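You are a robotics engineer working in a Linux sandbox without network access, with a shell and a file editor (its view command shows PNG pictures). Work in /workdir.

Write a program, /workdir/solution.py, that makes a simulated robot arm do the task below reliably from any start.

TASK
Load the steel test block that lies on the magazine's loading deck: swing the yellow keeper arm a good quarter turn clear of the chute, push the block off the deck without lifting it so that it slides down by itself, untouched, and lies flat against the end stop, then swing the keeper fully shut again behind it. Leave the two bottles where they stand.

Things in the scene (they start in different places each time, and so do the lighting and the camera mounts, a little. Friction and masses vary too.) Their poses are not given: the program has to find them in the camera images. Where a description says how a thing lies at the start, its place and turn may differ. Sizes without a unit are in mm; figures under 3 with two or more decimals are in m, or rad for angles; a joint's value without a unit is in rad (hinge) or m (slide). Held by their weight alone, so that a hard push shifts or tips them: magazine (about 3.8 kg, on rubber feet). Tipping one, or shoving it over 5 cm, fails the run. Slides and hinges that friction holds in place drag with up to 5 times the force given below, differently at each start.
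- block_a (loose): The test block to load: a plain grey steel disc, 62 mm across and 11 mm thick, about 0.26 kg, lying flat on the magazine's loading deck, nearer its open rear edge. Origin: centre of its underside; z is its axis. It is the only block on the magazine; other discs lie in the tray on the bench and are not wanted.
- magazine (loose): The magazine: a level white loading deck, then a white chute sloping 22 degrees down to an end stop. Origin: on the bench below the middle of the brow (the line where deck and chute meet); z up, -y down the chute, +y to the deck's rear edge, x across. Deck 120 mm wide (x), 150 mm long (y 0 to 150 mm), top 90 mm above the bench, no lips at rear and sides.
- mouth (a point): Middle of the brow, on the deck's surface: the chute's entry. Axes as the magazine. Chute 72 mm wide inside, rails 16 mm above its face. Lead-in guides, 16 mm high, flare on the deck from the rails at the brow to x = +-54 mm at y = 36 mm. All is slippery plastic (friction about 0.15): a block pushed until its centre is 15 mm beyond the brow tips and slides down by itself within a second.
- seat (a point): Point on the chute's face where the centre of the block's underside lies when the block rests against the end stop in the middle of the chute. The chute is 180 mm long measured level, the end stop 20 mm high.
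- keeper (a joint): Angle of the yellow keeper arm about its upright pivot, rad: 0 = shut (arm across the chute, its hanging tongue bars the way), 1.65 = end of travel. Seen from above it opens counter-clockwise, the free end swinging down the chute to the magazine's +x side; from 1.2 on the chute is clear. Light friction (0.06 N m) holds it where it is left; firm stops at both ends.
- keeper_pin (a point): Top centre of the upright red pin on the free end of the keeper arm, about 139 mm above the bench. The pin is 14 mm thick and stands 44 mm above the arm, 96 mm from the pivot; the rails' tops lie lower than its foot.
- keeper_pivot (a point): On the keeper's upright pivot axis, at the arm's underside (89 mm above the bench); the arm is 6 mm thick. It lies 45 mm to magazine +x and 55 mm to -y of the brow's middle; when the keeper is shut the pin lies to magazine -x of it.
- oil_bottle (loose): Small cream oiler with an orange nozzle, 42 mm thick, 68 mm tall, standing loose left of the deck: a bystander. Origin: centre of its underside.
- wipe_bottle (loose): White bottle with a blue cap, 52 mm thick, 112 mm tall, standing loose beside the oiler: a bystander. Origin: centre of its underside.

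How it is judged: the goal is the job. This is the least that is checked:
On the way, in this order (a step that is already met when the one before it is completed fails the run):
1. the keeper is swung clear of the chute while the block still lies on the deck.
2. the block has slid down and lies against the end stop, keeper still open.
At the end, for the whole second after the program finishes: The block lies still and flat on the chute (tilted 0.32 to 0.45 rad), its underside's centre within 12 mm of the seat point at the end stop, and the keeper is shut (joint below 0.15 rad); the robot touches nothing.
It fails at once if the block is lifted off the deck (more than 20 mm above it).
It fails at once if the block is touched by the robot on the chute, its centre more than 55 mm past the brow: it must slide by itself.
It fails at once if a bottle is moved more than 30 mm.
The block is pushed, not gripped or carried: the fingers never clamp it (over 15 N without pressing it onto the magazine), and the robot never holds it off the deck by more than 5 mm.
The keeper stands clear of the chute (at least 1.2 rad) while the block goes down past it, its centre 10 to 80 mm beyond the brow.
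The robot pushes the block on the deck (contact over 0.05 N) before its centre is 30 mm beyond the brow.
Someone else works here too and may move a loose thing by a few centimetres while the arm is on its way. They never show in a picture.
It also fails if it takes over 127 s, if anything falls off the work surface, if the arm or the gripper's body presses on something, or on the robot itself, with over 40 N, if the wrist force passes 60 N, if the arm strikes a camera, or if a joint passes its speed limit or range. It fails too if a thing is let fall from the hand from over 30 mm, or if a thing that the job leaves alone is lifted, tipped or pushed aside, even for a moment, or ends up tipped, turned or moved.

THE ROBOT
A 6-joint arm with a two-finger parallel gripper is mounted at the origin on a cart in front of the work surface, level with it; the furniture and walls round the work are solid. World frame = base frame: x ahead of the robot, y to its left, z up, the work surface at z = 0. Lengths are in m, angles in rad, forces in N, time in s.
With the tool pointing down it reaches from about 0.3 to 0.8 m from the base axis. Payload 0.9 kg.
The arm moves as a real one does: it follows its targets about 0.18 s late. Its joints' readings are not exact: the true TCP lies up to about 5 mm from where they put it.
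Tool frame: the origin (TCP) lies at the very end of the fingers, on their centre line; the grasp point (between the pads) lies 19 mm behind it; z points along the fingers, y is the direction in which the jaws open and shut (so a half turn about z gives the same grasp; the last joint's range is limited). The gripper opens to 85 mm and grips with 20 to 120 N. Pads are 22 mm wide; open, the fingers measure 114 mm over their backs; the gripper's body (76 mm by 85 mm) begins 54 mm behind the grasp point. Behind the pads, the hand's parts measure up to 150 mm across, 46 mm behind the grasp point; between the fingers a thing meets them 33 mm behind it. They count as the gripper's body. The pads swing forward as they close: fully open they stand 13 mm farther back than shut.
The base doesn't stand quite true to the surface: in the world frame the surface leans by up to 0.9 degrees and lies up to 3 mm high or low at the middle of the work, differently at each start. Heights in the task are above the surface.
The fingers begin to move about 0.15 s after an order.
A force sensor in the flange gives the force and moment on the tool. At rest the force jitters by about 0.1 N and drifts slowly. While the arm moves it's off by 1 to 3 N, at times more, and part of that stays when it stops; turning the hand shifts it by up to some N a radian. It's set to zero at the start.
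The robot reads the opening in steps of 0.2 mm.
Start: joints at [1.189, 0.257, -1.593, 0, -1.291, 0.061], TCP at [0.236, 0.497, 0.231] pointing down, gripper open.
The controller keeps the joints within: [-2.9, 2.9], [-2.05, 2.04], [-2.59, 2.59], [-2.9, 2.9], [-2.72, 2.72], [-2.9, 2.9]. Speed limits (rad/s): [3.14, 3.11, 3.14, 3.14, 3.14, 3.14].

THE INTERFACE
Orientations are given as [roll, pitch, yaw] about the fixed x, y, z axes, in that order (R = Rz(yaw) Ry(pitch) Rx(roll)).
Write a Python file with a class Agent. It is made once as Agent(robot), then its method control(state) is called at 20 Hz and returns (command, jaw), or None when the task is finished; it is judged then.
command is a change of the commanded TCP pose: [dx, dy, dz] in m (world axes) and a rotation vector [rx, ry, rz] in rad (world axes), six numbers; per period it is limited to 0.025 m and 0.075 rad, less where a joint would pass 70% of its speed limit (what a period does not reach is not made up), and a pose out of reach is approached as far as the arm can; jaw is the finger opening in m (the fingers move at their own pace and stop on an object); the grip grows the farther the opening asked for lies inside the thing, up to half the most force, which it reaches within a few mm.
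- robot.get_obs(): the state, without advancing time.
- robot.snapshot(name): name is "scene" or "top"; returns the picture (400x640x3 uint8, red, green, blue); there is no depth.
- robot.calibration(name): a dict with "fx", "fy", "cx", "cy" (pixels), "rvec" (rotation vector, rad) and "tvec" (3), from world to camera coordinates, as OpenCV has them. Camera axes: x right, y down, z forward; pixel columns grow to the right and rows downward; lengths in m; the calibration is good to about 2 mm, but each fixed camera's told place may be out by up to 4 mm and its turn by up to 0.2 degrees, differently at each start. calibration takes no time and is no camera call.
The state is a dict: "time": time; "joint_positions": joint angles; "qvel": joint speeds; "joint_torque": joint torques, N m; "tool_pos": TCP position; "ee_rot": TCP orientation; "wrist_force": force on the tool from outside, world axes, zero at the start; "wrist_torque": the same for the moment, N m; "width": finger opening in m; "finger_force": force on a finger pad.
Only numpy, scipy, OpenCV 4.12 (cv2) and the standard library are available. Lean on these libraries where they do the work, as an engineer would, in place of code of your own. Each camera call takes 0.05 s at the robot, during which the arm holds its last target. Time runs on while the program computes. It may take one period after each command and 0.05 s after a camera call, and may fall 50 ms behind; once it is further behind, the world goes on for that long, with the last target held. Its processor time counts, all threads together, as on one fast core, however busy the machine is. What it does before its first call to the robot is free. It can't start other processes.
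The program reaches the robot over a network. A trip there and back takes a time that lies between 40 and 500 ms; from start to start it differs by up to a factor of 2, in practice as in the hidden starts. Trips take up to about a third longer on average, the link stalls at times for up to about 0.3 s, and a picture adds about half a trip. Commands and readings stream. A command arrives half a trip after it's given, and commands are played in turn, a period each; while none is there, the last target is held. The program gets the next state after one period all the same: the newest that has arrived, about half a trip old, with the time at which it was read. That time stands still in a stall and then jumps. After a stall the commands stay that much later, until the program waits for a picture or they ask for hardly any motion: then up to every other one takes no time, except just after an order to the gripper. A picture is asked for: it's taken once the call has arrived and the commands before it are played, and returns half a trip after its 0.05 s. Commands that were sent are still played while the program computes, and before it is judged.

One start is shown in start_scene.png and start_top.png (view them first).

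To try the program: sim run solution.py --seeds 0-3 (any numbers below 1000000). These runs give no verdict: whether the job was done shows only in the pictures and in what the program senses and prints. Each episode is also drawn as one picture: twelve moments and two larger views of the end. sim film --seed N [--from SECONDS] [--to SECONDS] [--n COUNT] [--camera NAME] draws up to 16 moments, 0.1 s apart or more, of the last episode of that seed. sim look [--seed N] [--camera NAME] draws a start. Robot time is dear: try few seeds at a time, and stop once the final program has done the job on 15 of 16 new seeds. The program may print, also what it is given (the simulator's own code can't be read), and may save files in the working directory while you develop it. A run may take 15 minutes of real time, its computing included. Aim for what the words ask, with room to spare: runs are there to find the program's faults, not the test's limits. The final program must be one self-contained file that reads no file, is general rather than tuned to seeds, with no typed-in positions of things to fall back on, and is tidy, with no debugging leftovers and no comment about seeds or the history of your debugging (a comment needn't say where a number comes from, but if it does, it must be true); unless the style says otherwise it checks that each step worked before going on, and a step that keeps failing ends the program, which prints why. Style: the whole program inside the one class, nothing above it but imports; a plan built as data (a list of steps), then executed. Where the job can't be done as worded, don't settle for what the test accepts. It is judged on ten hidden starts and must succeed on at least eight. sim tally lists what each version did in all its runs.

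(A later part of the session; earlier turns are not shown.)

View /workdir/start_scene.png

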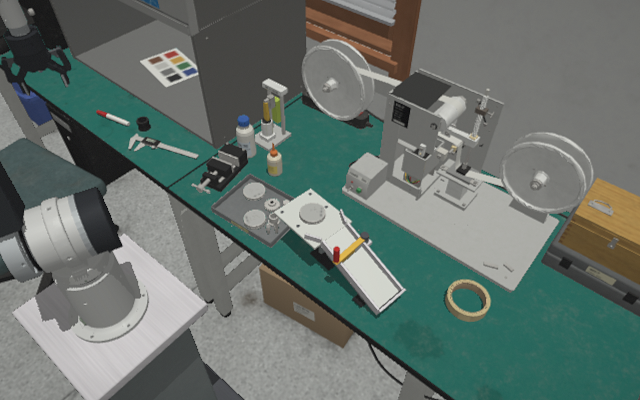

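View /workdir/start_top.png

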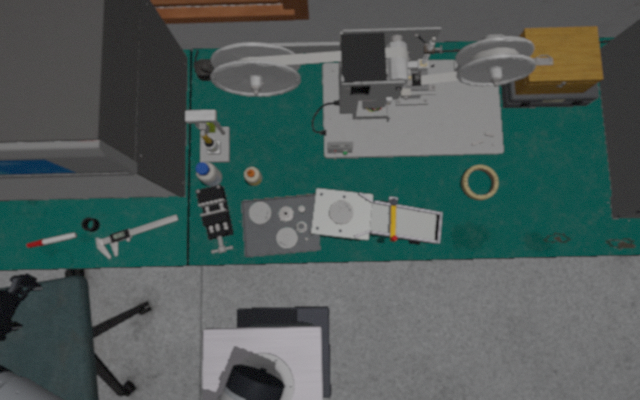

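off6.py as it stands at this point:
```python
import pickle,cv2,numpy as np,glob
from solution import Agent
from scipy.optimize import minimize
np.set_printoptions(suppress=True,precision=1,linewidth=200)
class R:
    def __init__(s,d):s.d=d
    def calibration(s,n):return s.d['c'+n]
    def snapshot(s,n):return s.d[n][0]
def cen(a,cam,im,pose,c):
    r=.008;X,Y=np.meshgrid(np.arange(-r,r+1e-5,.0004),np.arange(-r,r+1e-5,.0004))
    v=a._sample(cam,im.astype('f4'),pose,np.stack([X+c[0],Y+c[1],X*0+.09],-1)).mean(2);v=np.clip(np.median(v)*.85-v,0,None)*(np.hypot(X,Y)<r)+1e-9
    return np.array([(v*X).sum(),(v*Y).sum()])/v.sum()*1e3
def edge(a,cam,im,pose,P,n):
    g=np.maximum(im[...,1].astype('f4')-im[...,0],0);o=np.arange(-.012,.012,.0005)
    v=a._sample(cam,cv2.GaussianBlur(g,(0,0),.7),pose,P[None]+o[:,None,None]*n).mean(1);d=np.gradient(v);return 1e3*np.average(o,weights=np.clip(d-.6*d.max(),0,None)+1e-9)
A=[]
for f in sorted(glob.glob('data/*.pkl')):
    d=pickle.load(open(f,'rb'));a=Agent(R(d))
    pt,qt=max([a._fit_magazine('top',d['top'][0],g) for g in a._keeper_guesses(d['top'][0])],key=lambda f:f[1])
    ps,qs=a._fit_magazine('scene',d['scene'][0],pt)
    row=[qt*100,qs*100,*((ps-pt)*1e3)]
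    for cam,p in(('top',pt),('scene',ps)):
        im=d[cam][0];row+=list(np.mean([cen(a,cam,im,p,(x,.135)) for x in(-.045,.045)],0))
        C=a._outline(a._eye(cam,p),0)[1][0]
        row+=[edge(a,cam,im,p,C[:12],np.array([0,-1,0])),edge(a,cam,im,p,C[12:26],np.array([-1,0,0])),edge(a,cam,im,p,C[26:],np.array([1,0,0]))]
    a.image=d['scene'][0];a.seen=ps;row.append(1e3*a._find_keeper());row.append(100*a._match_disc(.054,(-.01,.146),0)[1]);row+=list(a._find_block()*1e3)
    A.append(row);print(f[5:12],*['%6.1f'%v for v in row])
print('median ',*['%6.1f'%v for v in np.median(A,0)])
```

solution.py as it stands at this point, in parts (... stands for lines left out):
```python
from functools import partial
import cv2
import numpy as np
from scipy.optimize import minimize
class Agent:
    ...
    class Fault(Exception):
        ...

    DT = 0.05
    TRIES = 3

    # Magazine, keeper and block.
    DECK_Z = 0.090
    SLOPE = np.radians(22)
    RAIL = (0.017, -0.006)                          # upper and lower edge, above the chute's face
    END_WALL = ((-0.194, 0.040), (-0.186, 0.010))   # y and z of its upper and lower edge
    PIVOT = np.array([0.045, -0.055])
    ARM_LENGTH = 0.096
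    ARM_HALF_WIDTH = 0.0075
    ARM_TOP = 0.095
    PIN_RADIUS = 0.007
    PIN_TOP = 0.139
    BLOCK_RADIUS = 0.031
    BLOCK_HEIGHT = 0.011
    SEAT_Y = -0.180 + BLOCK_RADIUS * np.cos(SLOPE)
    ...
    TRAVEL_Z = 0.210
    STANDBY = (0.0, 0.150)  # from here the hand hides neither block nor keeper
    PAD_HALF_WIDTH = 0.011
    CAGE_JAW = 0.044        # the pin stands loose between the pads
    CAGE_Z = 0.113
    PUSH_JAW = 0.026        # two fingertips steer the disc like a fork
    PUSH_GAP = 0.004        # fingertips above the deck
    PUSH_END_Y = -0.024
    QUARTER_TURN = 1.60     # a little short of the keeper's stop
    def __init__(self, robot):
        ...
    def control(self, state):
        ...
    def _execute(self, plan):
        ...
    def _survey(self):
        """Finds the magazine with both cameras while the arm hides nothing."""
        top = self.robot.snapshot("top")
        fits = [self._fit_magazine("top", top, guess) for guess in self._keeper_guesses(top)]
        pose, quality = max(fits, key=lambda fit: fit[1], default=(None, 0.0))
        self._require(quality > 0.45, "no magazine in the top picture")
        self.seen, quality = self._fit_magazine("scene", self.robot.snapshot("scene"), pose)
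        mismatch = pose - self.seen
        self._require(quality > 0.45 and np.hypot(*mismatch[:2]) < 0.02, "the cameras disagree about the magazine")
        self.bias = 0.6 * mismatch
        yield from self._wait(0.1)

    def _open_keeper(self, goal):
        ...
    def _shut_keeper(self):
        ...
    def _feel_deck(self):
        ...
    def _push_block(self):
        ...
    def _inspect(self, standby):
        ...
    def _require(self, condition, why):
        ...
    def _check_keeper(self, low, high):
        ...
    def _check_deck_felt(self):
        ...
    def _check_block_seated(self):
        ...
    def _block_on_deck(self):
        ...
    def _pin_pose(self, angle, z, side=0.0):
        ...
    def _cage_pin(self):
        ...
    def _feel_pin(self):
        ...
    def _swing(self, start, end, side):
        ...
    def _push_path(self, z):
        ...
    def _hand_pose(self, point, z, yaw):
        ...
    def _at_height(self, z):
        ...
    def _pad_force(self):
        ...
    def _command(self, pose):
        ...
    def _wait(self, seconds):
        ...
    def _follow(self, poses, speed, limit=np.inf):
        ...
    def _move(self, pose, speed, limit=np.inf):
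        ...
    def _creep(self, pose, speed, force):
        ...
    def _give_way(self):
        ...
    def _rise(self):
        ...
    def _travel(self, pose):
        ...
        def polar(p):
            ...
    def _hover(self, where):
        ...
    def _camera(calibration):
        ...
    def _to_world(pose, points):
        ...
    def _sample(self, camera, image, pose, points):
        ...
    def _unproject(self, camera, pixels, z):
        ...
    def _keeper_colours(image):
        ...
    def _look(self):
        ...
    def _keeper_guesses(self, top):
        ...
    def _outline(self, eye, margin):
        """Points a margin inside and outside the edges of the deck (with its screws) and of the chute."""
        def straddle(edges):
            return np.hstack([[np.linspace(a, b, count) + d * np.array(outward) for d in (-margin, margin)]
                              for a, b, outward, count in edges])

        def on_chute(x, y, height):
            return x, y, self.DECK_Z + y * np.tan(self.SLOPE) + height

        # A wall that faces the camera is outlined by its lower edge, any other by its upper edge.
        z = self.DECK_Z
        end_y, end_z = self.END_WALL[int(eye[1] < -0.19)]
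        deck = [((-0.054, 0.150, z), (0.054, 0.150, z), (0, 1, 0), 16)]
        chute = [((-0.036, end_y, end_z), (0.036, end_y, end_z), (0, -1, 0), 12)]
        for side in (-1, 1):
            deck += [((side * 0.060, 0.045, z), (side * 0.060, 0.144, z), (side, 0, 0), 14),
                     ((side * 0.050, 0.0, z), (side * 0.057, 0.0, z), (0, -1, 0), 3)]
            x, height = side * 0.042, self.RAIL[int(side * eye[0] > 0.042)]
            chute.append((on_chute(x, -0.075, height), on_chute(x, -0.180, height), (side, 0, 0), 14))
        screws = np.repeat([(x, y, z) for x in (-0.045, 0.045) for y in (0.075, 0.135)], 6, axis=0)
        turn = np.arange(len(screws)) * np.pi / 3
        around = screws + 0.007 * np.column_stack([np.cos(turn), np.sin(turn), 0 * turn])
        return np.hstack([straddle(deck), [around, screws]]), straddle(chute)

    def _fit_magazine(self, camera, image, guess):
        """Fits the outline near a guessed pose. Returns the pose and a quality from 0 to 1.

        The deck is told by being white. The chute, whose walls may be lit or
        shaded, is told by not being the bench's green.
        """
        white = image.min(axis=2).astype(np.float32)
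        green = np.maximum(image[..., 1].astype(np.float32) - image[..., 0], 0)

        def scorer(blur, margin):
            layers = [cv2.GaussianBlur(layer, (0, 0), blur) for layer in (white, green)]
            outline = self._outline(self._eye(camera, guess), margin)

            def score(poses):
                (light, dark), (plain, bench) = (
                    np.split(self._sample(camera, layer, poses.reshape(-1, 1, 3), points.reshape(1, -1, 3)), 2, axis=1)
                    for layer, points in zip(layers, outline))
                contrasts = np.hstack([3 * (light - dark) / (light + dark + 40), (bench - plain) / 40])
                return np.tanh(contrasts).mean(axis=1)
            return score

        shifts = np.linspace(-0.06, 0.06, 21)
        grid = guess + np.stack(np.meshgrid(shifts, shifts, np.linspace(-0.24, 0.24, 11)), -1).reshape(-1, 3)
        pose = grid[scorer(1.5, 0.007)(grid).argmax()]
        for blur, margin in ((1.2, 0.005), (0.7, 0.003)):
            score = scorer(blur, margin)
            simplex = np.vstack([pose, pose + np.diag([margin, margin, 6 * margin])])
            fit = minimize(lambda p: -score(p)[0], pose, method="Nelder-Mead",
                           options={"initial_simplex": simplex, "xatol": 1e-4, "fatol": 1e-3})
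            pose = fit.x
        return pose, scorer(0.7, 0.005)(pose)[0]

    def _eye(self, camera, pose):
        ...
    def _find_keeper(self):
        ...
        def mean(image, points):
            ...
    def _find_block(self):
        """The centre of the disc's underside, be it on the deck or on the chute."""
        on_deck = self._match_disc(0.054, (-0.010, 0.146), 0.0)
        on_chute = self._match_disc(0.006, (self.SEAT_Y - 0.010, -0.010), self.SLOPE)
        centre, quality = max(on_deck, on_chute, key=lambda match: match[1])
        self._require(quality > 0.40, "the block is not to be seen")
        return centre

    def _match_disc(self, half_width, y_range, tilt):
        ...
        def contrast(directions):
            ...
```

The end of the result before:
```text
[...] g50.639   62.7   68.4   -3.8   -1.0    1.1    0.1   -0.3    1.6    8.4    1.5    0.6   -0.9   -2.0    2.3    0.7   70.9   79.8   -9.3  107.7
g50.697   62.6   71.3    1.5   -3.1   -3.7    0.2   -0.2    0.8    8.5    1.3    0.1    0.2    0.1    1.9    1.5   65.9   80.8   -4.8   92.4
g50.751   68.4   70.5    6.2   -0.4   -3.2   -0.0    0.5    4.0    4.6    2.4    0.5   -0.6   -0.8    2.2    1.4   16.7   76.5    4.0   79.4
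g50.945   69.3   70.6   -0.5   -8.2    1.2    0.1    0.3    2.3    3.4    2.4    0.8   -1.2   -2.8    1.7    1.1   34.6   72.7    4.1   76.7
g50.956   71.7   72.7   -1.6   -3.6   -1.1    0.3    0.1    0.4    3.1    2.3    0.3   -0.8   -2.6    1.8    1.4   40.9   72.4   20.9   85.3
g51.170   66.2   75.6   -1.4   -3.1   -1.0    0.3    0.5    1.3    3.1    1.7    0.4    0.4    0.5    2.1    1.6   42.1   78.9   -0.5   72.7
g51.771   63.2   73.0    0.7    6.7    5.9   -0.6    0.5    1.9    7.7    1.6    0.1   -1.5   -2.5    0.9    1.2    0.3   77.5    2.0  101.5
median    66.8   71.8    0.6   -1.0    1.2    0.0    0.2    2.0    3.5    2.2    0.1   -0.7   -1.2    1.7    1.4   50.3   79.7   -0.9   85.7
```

```bash
cd /workdir; python3 - <<'E'
s=open('solution.py').read()
def sub(a,b):
    global s
    assert a in s,a
    s=s.replace(a,b)
sub('''    RAIL = (0.017, -0.006)                          # upper and lower edge, above the chute's face
    END_WALL = ((-0.194, 0.040), (-0.186, 0.010))   # y and z of its upper and lower edge
''','''    CHUTE_HALF_WIDTH = 0.0435
    RAIL_EDGES = (0.017, -0.007)  # upper and lower, above the chute's face
''')
sub('''        # A wall that faces the camera is outlined by its lower edge, any other by its upper edge.
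''','')
sub('''        end_y, end_z = self.END_WALL[int(eye[1] < -0.19)]
        deck = [((-0.054, 0.150, z), (0.054, 0.150, z), (0, 1, 0), 16)]
        chute = [((-0.036, end_y, end_z), (0.036, end_y, end_z), (0, -1, 0), 12)]
''','''        tops = [((-0.054, 0.150, z), (0.054, 0.150, z), (0, 1, 0), 16),
                ((-0.036, -0.194, 0.040), (0.036, -0.194, 0.040), (0, -1, 0), 12)]
        rails = []
''')
sub('            deck += [','            tops += [')
sub('''            x, height = side * 0.042, self.RAIL[int(side * eye[0] > 0.042)]
            chute.append(''','''            # A rail whose outer wall faces the camera is outlined by its lower edge.
            x, height = side * self.CHUTE_HALF_WIDTH, self.RAIL_EDGES[int(side * eye[0] > self.CHUTE_HALF_WIDTH)]
            rails.append(''')
sub('straddle(deck), [around, screws]]), straddle(chute)','straddle(tops), [around, screws]]), straddle(rails)')
sub('the edges of the deck (with its screws) and of the chute.','the white edges (deck, screws, end stop) and the rails.')
sub('''The deck is told by being white. The chute, whose walls may be lit or
        shaded, is told by not being the bench's green.''','''Deck and end stop are told by being white. The rails, whose walls may be
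        lit or shaded, are told by not being the bench's green.''')
sub('''self._require(quality > 0.45 and np.hypot(*mismatch[:2]) < 0.02, "the cameras disagree about the magazine")''','''agree = np.hypot(*mismatch[:2]) < 0.02 and abs(mismatch[2]) < 0.035
        self._require(quality > 0.45 and agree, "the cameras disagree about the magazine")''')
open('solution.py','w').write(s)
t=open('off6.py').read()
t=t.replace("edge(a,cam,im,p,C[:12],np.array([0,-1,0])),edge(a,cam,im,p,C[12:26]","edge(a,cam,im,p,C[:14]").replace("C[26:]","C[14:]")
open('off6.py','w').write(t)
E
python3 off6.py
cat > off7.py <<'E'
import pickle,cv2,numpy as np,sys,glob
from solution import Agent
class R:
    def __init__(s,d):s.d=d
    def calibration(s,n):return s.d['cal'][n]
rng=np.random.default_rng(0)
for f in sorted(glob.glob('log/*.pkl')):
  d=pickle.load(open(f,'rb'));a=Agent(R(d));L=d['looks'];p0=a._fit_magazine('scene',L[0]['img'],L[0]['seen'])[0];E=[];Q=[]
  for l in L:
    p,q=a._fit_magazine('scene',l['img'],p0+rng.uniform(-1,1,3)*[.04,.04,.15]);E.append(1e3*np.linalg.norm((p-p0)*[1,1,.15]));Q.append(q)
  a.seen=p0;a.image=L[-1]['img'];k=a._find_keeper()
  print(f,'minq %.2f'%min(Q),'kend %.3f'%k,*['%.1f'%e for e in E])
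  if '49.9242' in f:
    for l in L[7:]:a.image=l['img'];print(a._match_disc(.054,(-.01,.146),0))
E
python3 off7.py
```

```text
00.pkl   69.3   75.6   -7.0    2.0   -0.4   -0.2    0.2    0.6    1.2    0.0    0.4   -1.0   -1.0   24.3   83.6   -5.0   90.7
01.pkl   70.2   73.2    4.0   -4.8    2.4    0.0    0.5    4.4    0.9   -0.4   -0.7   -0.2   -0.2   10.3   80.7    9.8   95.0
02.pkl   70.5   69.0   -3.1    1.0   -0.3   -0.2    0.3    1.0    1.0    0.3    1.7   -0.2   -0.5   66.5   82.6   -9.3   87.3
03.pkl   74.1   76.9   -2.1    1.3    1.6    0.4    0.1    1.2    0.8    0.2   -0.3    0.4    0.5   77.8   77.4    1.4   67.0
04.pkl   75.7   78.8    0.9   -1.9    6.0    0.1   -0.7    0.6    1.2    0.5    0.0   -0.7   -0.6   -2.8   76.0   -5.4   85.7
05.pkl   63.3   73.1    2.2    4.7    2.9   -0.3    0.9    3.4    0.4    0.3    0.5   -0.7   -0.5   79.4   79.3   -0.2   95.4
06.pkl   71.1   73.8    2.7    1.4   15.0   -0.3    0.4    2.0    1.4    0.4   -0.1   -0.5   -0.7   74.6   75.8   -8.8   77.8
07.pkl   75.4   71.1   -4.9   -1.1   -7.0    0.6    0.2    1.4    1.4    0.2    0.1    1.6    0.4   19.7   82.5   -5.6   73.0
g47.003   70.7   74.5    6.9   -1.7    4.9   -0.1    0.7    4.5    1.2    0.1   -0.1    0.5    0.3   93.4   81.8   -0.7   79.5
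g47.398   71.2   70.4    4.1    0.6    0.5    0.2    0.4    1.6    1.1    0.1    0.5   -0.4   -0.1   33.5   83.0   16.4   95.0
g47.512   68.2   72.8    2.5   -3.1    6.3   -0.4    1.1    1.8    1.4    0.3    0.4    0.6    0.1  -17.2   77.3   -6.3   71.8
g47.670   65.2   72.2   -3.0   -1.1    3.7    0.1    0.7    1.3    0.7   -0.1   -0.4    0.5    0.5   20.0   73.0  -16.3   80.8
g48.182   64.8   78.1   -1.6   -0.3    5.7    0.0    0.4    1.1    0.4   -0.2   -0.5    0.5    0.4   81.6   83.6    5.1   86.4
g48.306   69.3   65.3    0.9    1.4    2.5    0.8    0.6    1.5    1.4    1.3    0.7   -0.4    0.4   39.2   63.8   -1.4   81.4
g48.398   63.9   73.5   -5.6   -3.6   -1.2    0.0    0.0    5.1    1.2   -0.2   -0.7   -0.6   -0.6   87.3   77.1   -3.4   78.2
g48.511   73.2   77.3    0.3   10.7    5.5    0.5    0.5    2.6    1.6   -0.0   -0.2    0.3    0.5   82.3   80.3   -9.8   89.4
g48.552   65.0   75.2   -0.2   -5.4    1.3    0.2    0.5    5.8    0.3    0.2   -0.6   -0.5   -0.6   54.6   75.1   16.4   98.6
g48.762   66.2   73.1    8.4   -5.1    4.6    0.2    0.7    1.3    1.7    1.0   -0.2    0.3    0.0   56.7   82.1   -7.4   97.9
g48.813   66.6   76.0    3.0    5.0    5.7   -0.1    1.2    3.3    1.1   -0.6   -0.6    0.0    0.3   64.8   83.8   -1.5   77.9
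g48.993   66.7   73.3   -3.2   -0.0    2.4    0.0    0.5    2.9    0.6   -0.0   -0.1   -0.4   -0.3   86.0   84.9    2.5   87.7
g49.332   67.5   74.7   -0.2    4.3   -3.5    0.1    1.2    0.8    0.8    0.2    0.6   -0.3    0.7   42.0   81.2   -1.0   94.4
g49.735   68.5   75.2   -8.6   -2.6    6.3   -0.8    0.5    4.5    1.5   -0.2   -0.8   -0.9   -0.9    5.5   71.3   10.8   99.5
g49.804   69.7   70.8    7.9   -3.5    1.2    0.3    0.3    0.9    1.0    0.1    0.6   -0.5   -0.4   25.5   82.0   -1.3   85.8
g49.904   73.1   79.1   -3.3    1.1   -2.8    0.4    0.4    1.1    1.4    0.1    0.2   -0.3    0.1   83.5   79.5    8.8   87.4
g49.924   71.1   70.4    4.8    4.5    1.9    0.5   -0.2    1.5    1.1    0.9    0.3    0.5    0.7   88.2   78.4   13.2   77.3
g50.082   65.9   78.3    3.3    1.9    2.8   -0.1    0.6    1.8    0.5    0.2    0.1   -0.0    0.1   17.2   83.1    2.6   95.0
g50.132   71.4   69.3   -4.3   -2.7    4.1    0.2   -0.1    0.9    0.9    0.6   -0.6   -0.7   -0.4   -8.5   76.6   -6.3   98.5
g50.181   71.4   79.1    1.2   -5.3    4.3   -0.4    0.6    1.0    1.2   -0.0   -1.0   -0.6   -0.3   -6.0   80.8    1.5   78.1
g50.288   65.1   77.8    9.7   -4.7    3.2    0.2    0.6    0.4    0.2   -0.3    0.1   -0.5    0.1   11.5   83.8   -4.9  100.3
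g50.416   72.2   75.3    4.5    5.7    5.8   -0.0    0.3    1.0    1.2    0.8    0.4   -0.3   -0.2   -7.9   78.7    0.8   85.6
g50.544   65.1   76.9    1.1   -1.8   -3.7   -0.2   -0.4    7.4    0.2    0.2    0.1    0.2   -0.2   59.2   74.3    7.1   83.7
g50.549   63.6   77.5   -0.5    0.3    3.8   -0.2    0.2    0.8   -0.1   -0.0   -0.9   -0.6   -0.6   17.2   82.4   -1.3   86.3
g50.639   64.7   69.7   -3.7   -1.0    3.3   -0.0   -0.1    7.7    0.8    0.6   -0.6   -0.0   -0.3   66.6   80.7   -9.3  108.6
g50.697   64.6   73.8    2.1   -2.6    1.4    0.2    0.1    7.4    0.9    0.2    0.0    0.1   -0.1   68.9   81.2   -4.8   92.3
g50.751   70.3   71.0    6.1   -1.0   -1.7   -0.2    1.1    2.3    1.4    0.5    0.5   -0.0    0.2   -2.6   76.6    4.0   80.7
g50.945   71.3   72.1   -0.2   -8.7    3.6    0.2    0.4    0.9    1.6    0.7   -0.6   -0.1   -0.4   24.6   72.8    4.1   77.6
g50.956   72.9   75.1   -1.5   -4.2   -0.4    0.2    0.3    1.2    1.0    0.1    0.0    0.2   -0.3   26.8   73.5   20.2   86.4
g51.170   67.4   76.6   -1.0   -2.4    1.9    0.2    0.6    1.2    0.6    0.3   -0.2    0.4   -0.3   50.9   78.6   -0.3   71.8
g51.771   64.4   77.0    0.5    5.0    6.5   -0.5    0.5    7.1    0.9   -0.3    0.1   -0.8   -0.5  -29.0   76.4    1.9  103.0
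median    69.3   74.5    0.5   -1.0    2.8    0.0    0.4    1.5    1.0    0.2    0.0   -0.2   -0.2   39.2   79.5   -0.7   86.4
log/47.6279.pkl minq 0.53 kend -0.013 0.2 0.3 0.4 0.1 0.1 0.5 0.6 0.5 0.7 0.4 0.4 0.7 0.8 0.7 0.7
log/47.9209.pkl minq 0.52 kend -0.009 0.1 0.2 0.2 0.2 0.4 0.6 0.6 0.5 0.6 1.0 1.1 0.9
log/48.3870.pkl minq 0.63 kend 0.017 0.2 0.5 0.4 0.4 0.3 0.9 0.5 0.3 0.7 0.6 0.5 0.6
log/48.6261.pkl minq 0.62 kend 0.002 0.1 0.5 0.1 0.3 0.2 0.7 0.3 0.7 0.8 0.6 0.8 0.8
log/49.2651.pkl minq 0.50 kend 0.011 0.0 0.5 0.2 0.0 0.6 0.8 0.5 0.5 0.5 0.5 0.5 0.5
log/49.3881.pkl minq 0.58 kend 0.006 0.2 0.4 0.2 0.5 0.2 0.4 0.4 0.2 0.4 0.9 0.9 0.8
log/49.4746.pkl minq 0.45 kend -0.006 0.1 0.7 0.3 0.3 0.3 1.6 0.4 0.3 0.6 1.2 1.1 0.6
log/49.8724.pkl minq 0.58 kend 0.002 0.1 0.2 0.2 0.2 0.5 0.4 0.4 0.5 0.4 0.5 0.5 0.2
log/49.9242.pkl minq 0.46 kend 1.390 0.2 0.3 0.8 0.2 0.2 0.3 0.8 0.2 0.1 0.5 0.5 1.3 1.1 0.4 1.4 1.4 1.5
(array([0.0130974 , 0.07758455]), np.float32(0.7838491))
(array([0.01203742, 0.07963904]), np.float32(0.7541468))
(array([0.01295087, 0.07736609]), np.float32(0.74740523))
(array([-0.00436459,  0.00593484]), np.float32(0.5239609))
(array([-0.00504976,  0.0059083 ]), np.float32(0.5171088))
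(array([-0.00693348,  0.00538638]), np.float32(0.50626355))
(array([-0.00434449,  0.00586291]), np.float32(0.52804214))
(array([-0.00570171,  0.00529013]), np.float32(0.49210015))
(array([-0.00574583,  0.00471495]), np.float32(0.42754507))
(array([-0.00463186,  0.0053444 ]), np.float32(0.39927405))
log/50.2801.pkl minq 0.53 kend -0.020 0.2 0.3 0.5 0.3 0.5 0.8 0.5 0.7 0.6 1.0 0.9 1.0
log/50.3743.pkl minq 0.48 kend 0.002 0.0 0.8 0.3 0.3 0.3 0.4 0.6 0.7 0.8 0.8 0.8 0.7 0.5 0.6 0.5
log/50.4241.pkl minq 0.53 kend -0.035 0.1 0.8 0.1 0.3 0.4 0.5 0.4 0.7 0.6 0.6 0.6 0.7
log/51.6236.pkl minq 0.53 kend -0.012 0.3 0.6 0.9 0.6 0.3 0.4 0.4 0.5 1.0 1.6 1.3 1.2
```

```bash
cd /workdir; sed -i 's/quality > 0.40, "the block/quality > 0.36, "the block/' solution.py
cat > fake.txt <<'E'

_B2 = Agent
class Agent(_B2):
    def _follow(s,poses,speed,limit=np.inf):
        if limit==5.0 and len(poses)==26 and not hasattr(s,'cut'):
            s.cut=1
            yield from super()._follow(poses[:18],speed,limit)
            raise s.Fault('staged')
        yield from super()._follow(poses,speed,limit)
E
cat solution.py wrap.txt fake.txt > dev.py; sim run dev.py --seeds 106
```

```text
seed 106: ran (96.8 s, 0.99 s of it while the program computed)
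  peaks (forces smoothed over 0.04 s; joint_speed as a share of its limit): {'wrist_N': 7.45, 'joint_speed': 0.2}
  printed:
      1.3 s  done: find the magazine
     21.2 s  done: swing the keeper clear
     34.6 s  done: ease it to a quarter turn
     48.8 s  done: feel the deck's height
     59.2 s  try 1 to push the block over the brow: staged
     74.9 s  done: push the block over the brow
     95.3 s  done: shut the keeper
    The block is loaded and the keeper is shut.
    log/49.9242.pkl keeper 0.092 1.427 1.607 1.606 1.606 1.606 0.014 deck 0.09158305700725496 [2.2s 15.9] pin [0.1 0.9] [2.2s 15.6] pin [-0.6  0.1] [4.4s 13.6] [2.1s 9.0]
    blocks 11,81:0.77/0.32 13,74:0.67/0.19 13,77:0.77/0.19 12,80:0.74/0.18 13,79:0.77/0.19 -1,15:0.61/0.22 -1,14:0.51/0.21 -0,14:0.52/0.18 -1,-150:0.79/0.27 -1,-150:0.81/0.22
    mag [ 0.506 -0.319 -0.156] minq 0.54 drift 0 0 0 0 1 0 1 0 0 1 0 1 1 1 1 1
    padmax 0.0 1.0 0.0 0.8 7.1 0.7 0.7 0.6 0.9 4.3 q6 -2.17
seed 106 drawn, picture: /workdir/pics/film_63_106.png
1 run
```

```bash
cd /workdir; awk 'length>120' solution.py; (sim run solution.py --seeds 300-307; sim run solution.py --seeds 308-315) | grep -v -e 'done:' -e 'printed'; sim tally
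```

```text
seed 300: ran (86.74 s, 1.31 s of it while the program computed)
  peaks (forces smoothed over 0.04 s; joint_speed as a share of its limit): {'wrist_N': 7.34, 'joint_speed': 0.19}
    The block is loaded and the keeper is shut.
seed 301: ran (88.53 s, 0.89 s of it while the program computed)
  peaks (forces smoothed over 0.04 s; joint_speed as a share of its limit): {'wrist_N': 7.6, 'joint_speed': 0.21}
    The block is loaded and the keeper is shut.
seed 302: ran (90.04 s, 0.96 s of it while the program computed)
  peaks (forces smoothed over 0.04 s; joint_speed as a share of its limit): {'wrist_N': 8.74, 'joint_speed': 0.18}
    The block is loaded and the keeper is shut.
seed 303: ran (90.14 s, 1.07 s of it while the program computed)
  peaks (forces smoothed over 0.04 s; joint_speed as a share of its limit): {'wrist_N': 6.9, 'joint_speed': 0.23}
    The block is loaded and the keeper is shut.
seed 304: ran (93.19 s, 1.02 s of it while the program computed)
  peaks (forces smoothed over 0.04 s; joint_speed as a share of its limit): {'wrist_N': 9.97, 'joint_speed': 0.19}
    The block is loaded and the keeper is shut.
seed 305: ran (89.87 s, 0.98 s of it while the program computed)
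  peaks (forces smoothed over 0.04 s; joint_speed as a share of its limit): {'wrist_N': 7.13, 'joint_speed': 0.18}
    The block is loaded and the keeper is shut.
seed 306: ran (88.83 s, 0.94 s of it while the program computed)
  peaks (forces smoothed over 0.04 s; joint_speed as a share of its limit): {'wrist_N': 12.79, 'joint_speed': 0.21}
    The block is loaded and the keeper is shut.
seed 307: ran (89.75 s, 1.35 s of it while the program computed)
  peaks (forces smoothed over 0.04 s; joint_speed as a share of its limit): {'wrist_N': 7.42, 'joint_speed': 0.19}
    The block is loaded and the keeper is shut.
seed 300 drawn, picture: /workdir/pics/film_71_300.png
seed 301 drawn, picture: /workdir/pics/film_71_301.png
seed 302 drawn, picture: /workdir/pics/film_71_302.png
seed 303 drawn, picture: /workdir/pics/film_71_303.png
seed 304 drawn, picture: /workdir/pics/film_71_304.png
seed 305 drawn, picture: /workdir/pics/film_71_305.png
seed 306 drawn, picture: /workdir/pics/film_71_306.png
seed 307 drawn, picture: /workdir/pics/film_71_307.png
8 run
seed 308: ran (89.7 s, 1.51 s of it while the program computed)
  peaks (forces smoothed over 0.04 s; joint_speed as a share of its limit): {'wrist_N': 8.13, 'joint_speed': 0.23}
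    The block is loaded and the keeper is shut.
seed 309: ran (85.79 s, 1.02 s of it while the program computed)
  peaks (forces smoothed over 0.04 s; joint_speed as a share of its limit): {'wrist_N': 9.82, 'joint_speed': 0.19}
    The block is loaded and the keeper is shut.
seed 310: ran (95.0 s, 1.07 s of it while the program computed)
  peaks (forces smoothed over 0.04 s; joint_speed as a share of its limit): {'wrist_N': 8.97, 'joint_speed': 0.19}
    The block is loaded and the keeper is shut.
seed 311: ran (90.04 s, 0.88 s of it while the program computed)
  peaks (forces smoothed over 0.04 s; joint_speed as a share of its limit): {'wrist_N': 8.43, 'joint_speed': 0.18}
    The block is loaded and the keeper is shut.
seed 312: ran (90.52 s, 0.92 s of it while the program computed)
  peaks (forces smoothed over 0.04 s; joint_speed as a share of its limit): {'wrist_N': 7.38, 'joint_speed': 0.26}
    The block is loaded and the keeper is shut.
seed 313: ran (93.07 s, 0.92 s of it while the program computed)
  peaks (forces smoothed over 0.04 s; joint_speed as a share of its limit): {'wrist_N': 8.35, 'joint_speed': 0.18}
    The block is loaded and the keeper is shut.
seed 314: ran (89.52 s, 0.75 s of it while the program computed)
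  peaks (forces smoothed over 0.04 s; joint_speed as a share of its limit): {'wrist_N': 8.69, 'joint_speed': 0.19}
    The block is loaded and the keeper is shut.
seed 315: ran (90.41 s, 0.87 s of it while the program computed)
  peaks (forces smoothed over 0.04 s; joint_speed as a share of its limit): {'wrist_N': 10.1, 'joint_speed': 0.18}
    The block is loaded and the keeper is shut.
seed 308 drawn, picture: /workdir/pics/film_79_308.png
seed 309 drawn, picture: /workdir/pics/film_79_309.png
seed 310 drawn, picture: /workdir/pics/film_79_310.png
seed 311 drawn, picture: /workdir/pics/film_79_311.png
seed 312 drawn, picture: /workdir/pics/film_79_312.png
seed 313 drawn, picture: /workdir/pics/film_79_313.png
seed 314 drawn, picture: /workdir/pics/film_79_314.png
seed 315 drawn, picture: /workdir/pics/film_79_315.png
8 run
version 1, grab.py: 8 runs, on seeds 0-7; peak wrist force 0 N, highest fall 0 mm, largest shift of a thing to be left alone 0 mm
version 2, dev.py: 2 runs, on seeds 0-1; peak wrist force 17 N, highest fall 3 mm, largest shift of a thing to be left alone 0 mm
version 3, dev.py: 4 runs, on seeds 2-5; peak wrist force 9 N, highest fall 4 mm, largest shift of a thing to be left alone 0 mm
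version 4, dev.py: 6 runs, on seeds 6-11; peak wrist force 10 N, highest fall 4 mm, largest shift of a thing to be left alone 0 mm
version 5, dev.py: 2 runs, on seeds 0-1; peak wrist force 9 N, highest fall 4 mm, largest shift of a thing to be left alone 0 mm
version 6, solution.py: 8 runs, on seeds 100-107; peak wrist force 11 N, highest fall 3 mm, largest shift of a thing to be left alone 0 mm
version 7, dev.py: 1 runs, on seeds 106; peak wrist force 7 N, highest fall 0 mm, largest shift of a thing to be left alone 0 mm
version 8, grab.py: 31 runs, on seeds 106,200-229; peak wrist force 0 N, highest fall 0 mm, largest shift of a thing to be left alone 0 mm
version 9, dev.py: 1 runs, on seeds 106; peak wrist force 8 N, highest fall 3 mm, largest shift of a thing to be left alone 0 mm
version 10, solution.py as it stands: 16 runs, on seeds 300-315; peak wrist force 13 N, highest fall 4 mm, largest shift of a thing to be left alone 0 mm
```

```bash
cd /workdir; python3 - <<'E'
import cv2,glob,numpy as np
T=[]
for s in range(300,316):
    im=cv2.imread(glob.glob('pics/film_*_%d.png'%s)[0])[790:1070,780:1100];im=cv2.resize(im,None,fx=1.5,fy=1.5,interpolation=cv2.INTER_CUBIC);cv2.putText(im,str(s),(5,410),0,.8,(0,255,255),2);T.append(im)
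cv2.imwrite('l.png',np.vstack([np.hstack(T[i:i+4]) for i in range(0,16,4)]))
E
rm -rf old.py __pycache__
```

View /workdir/l.png

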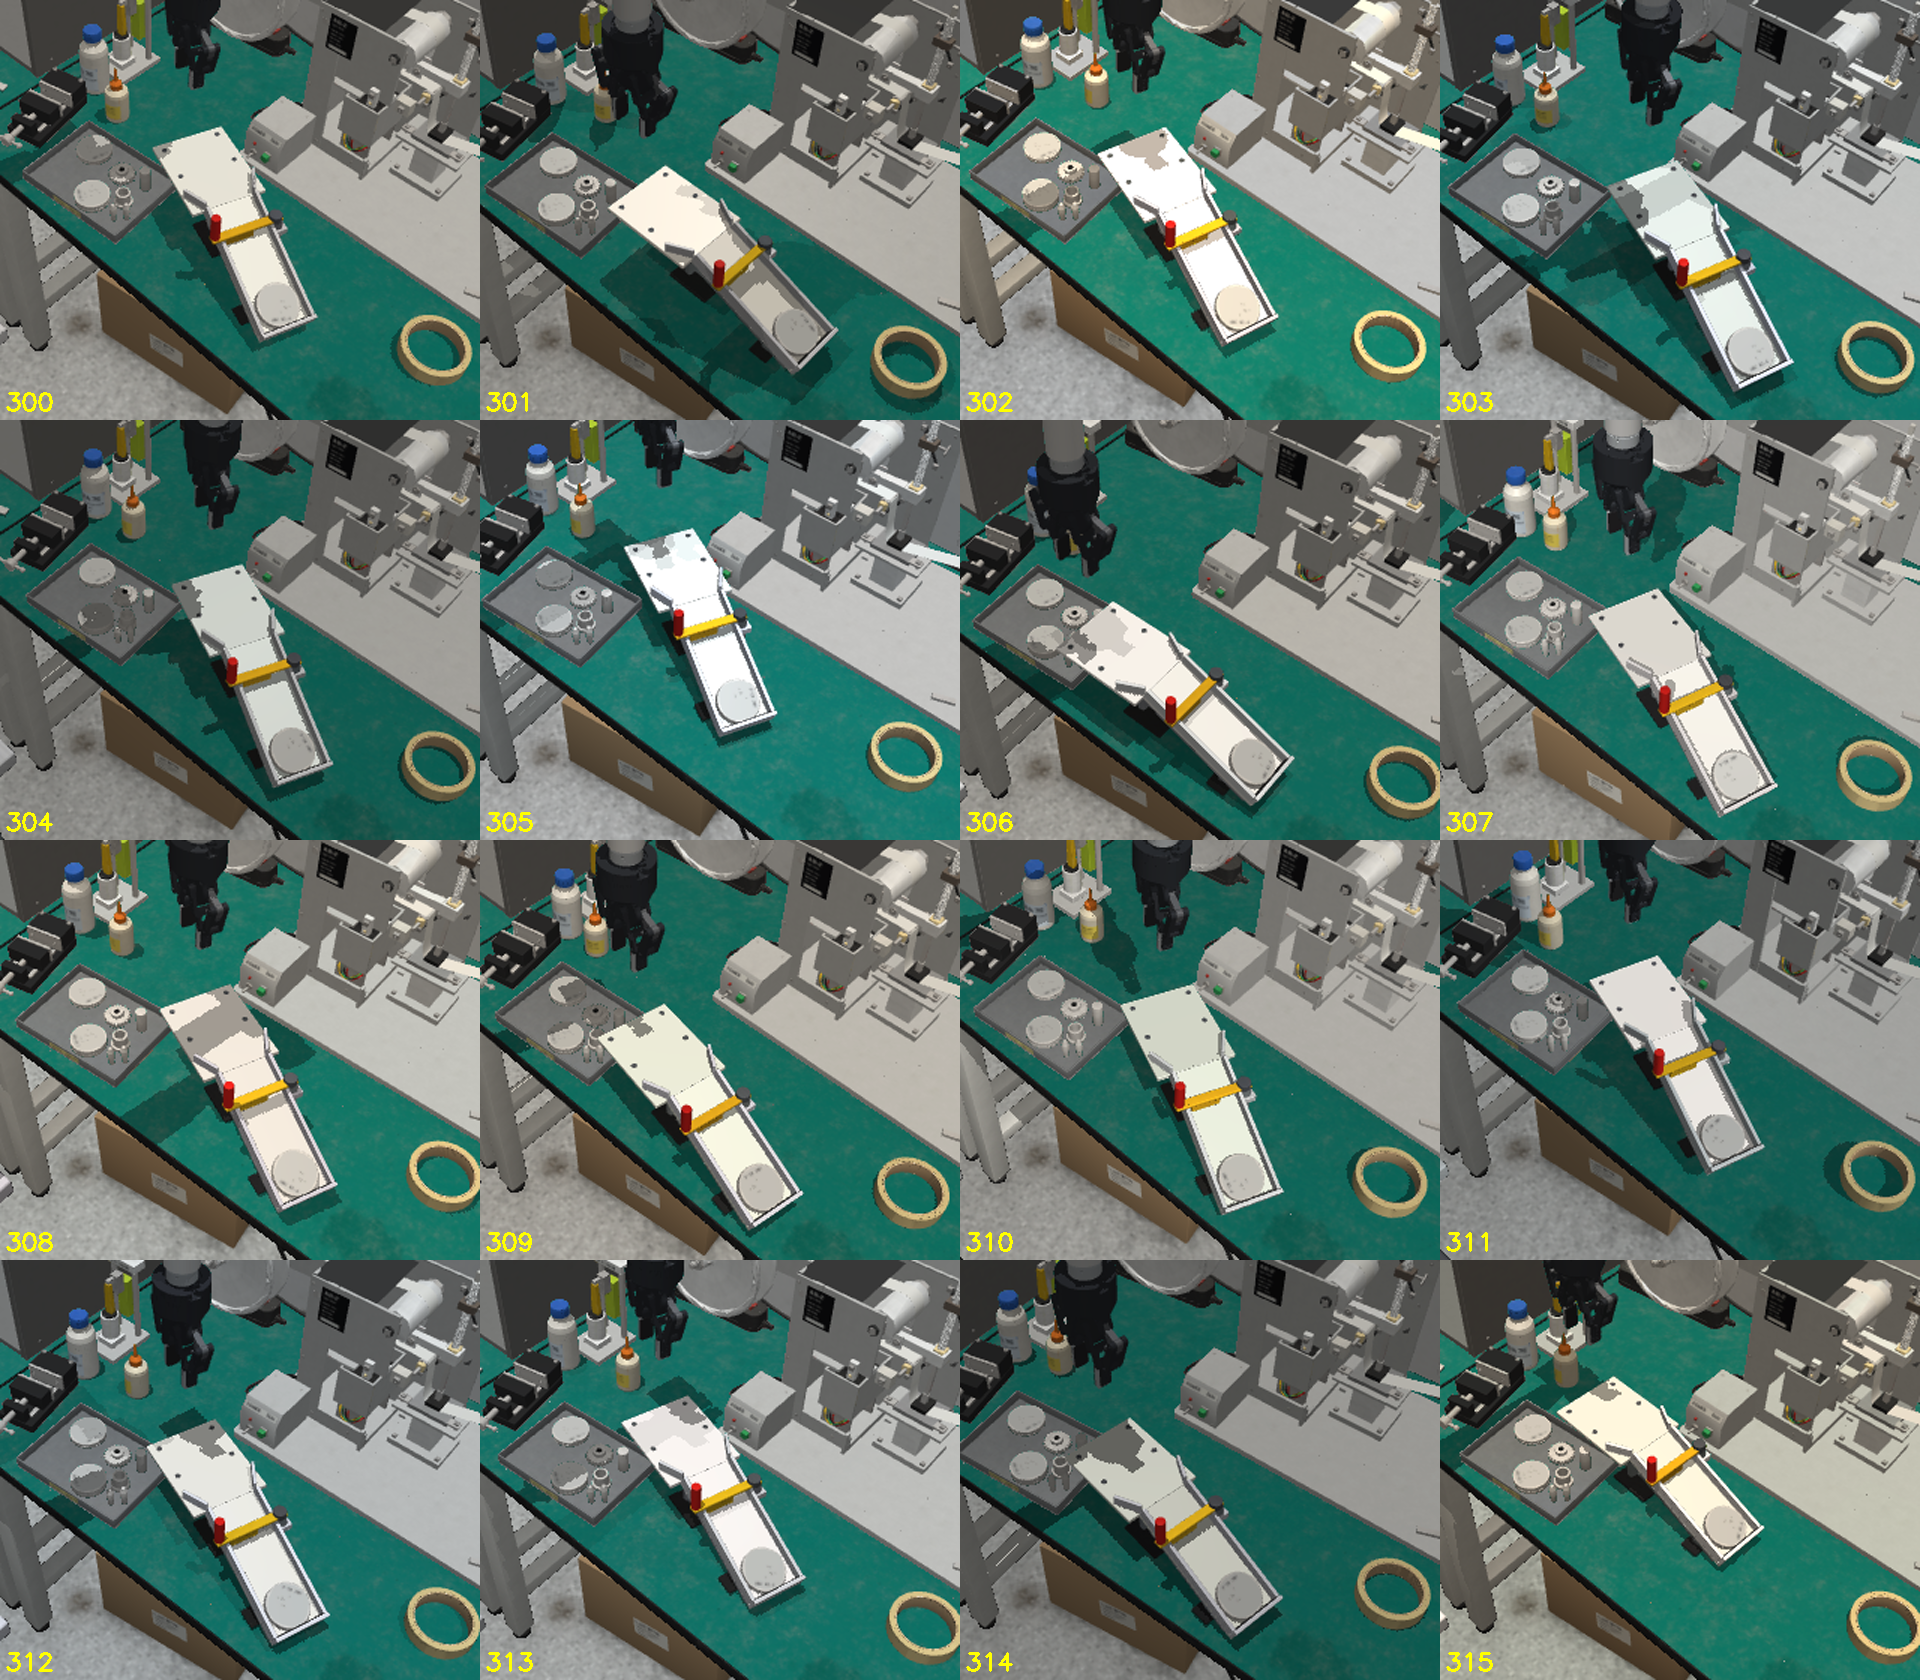

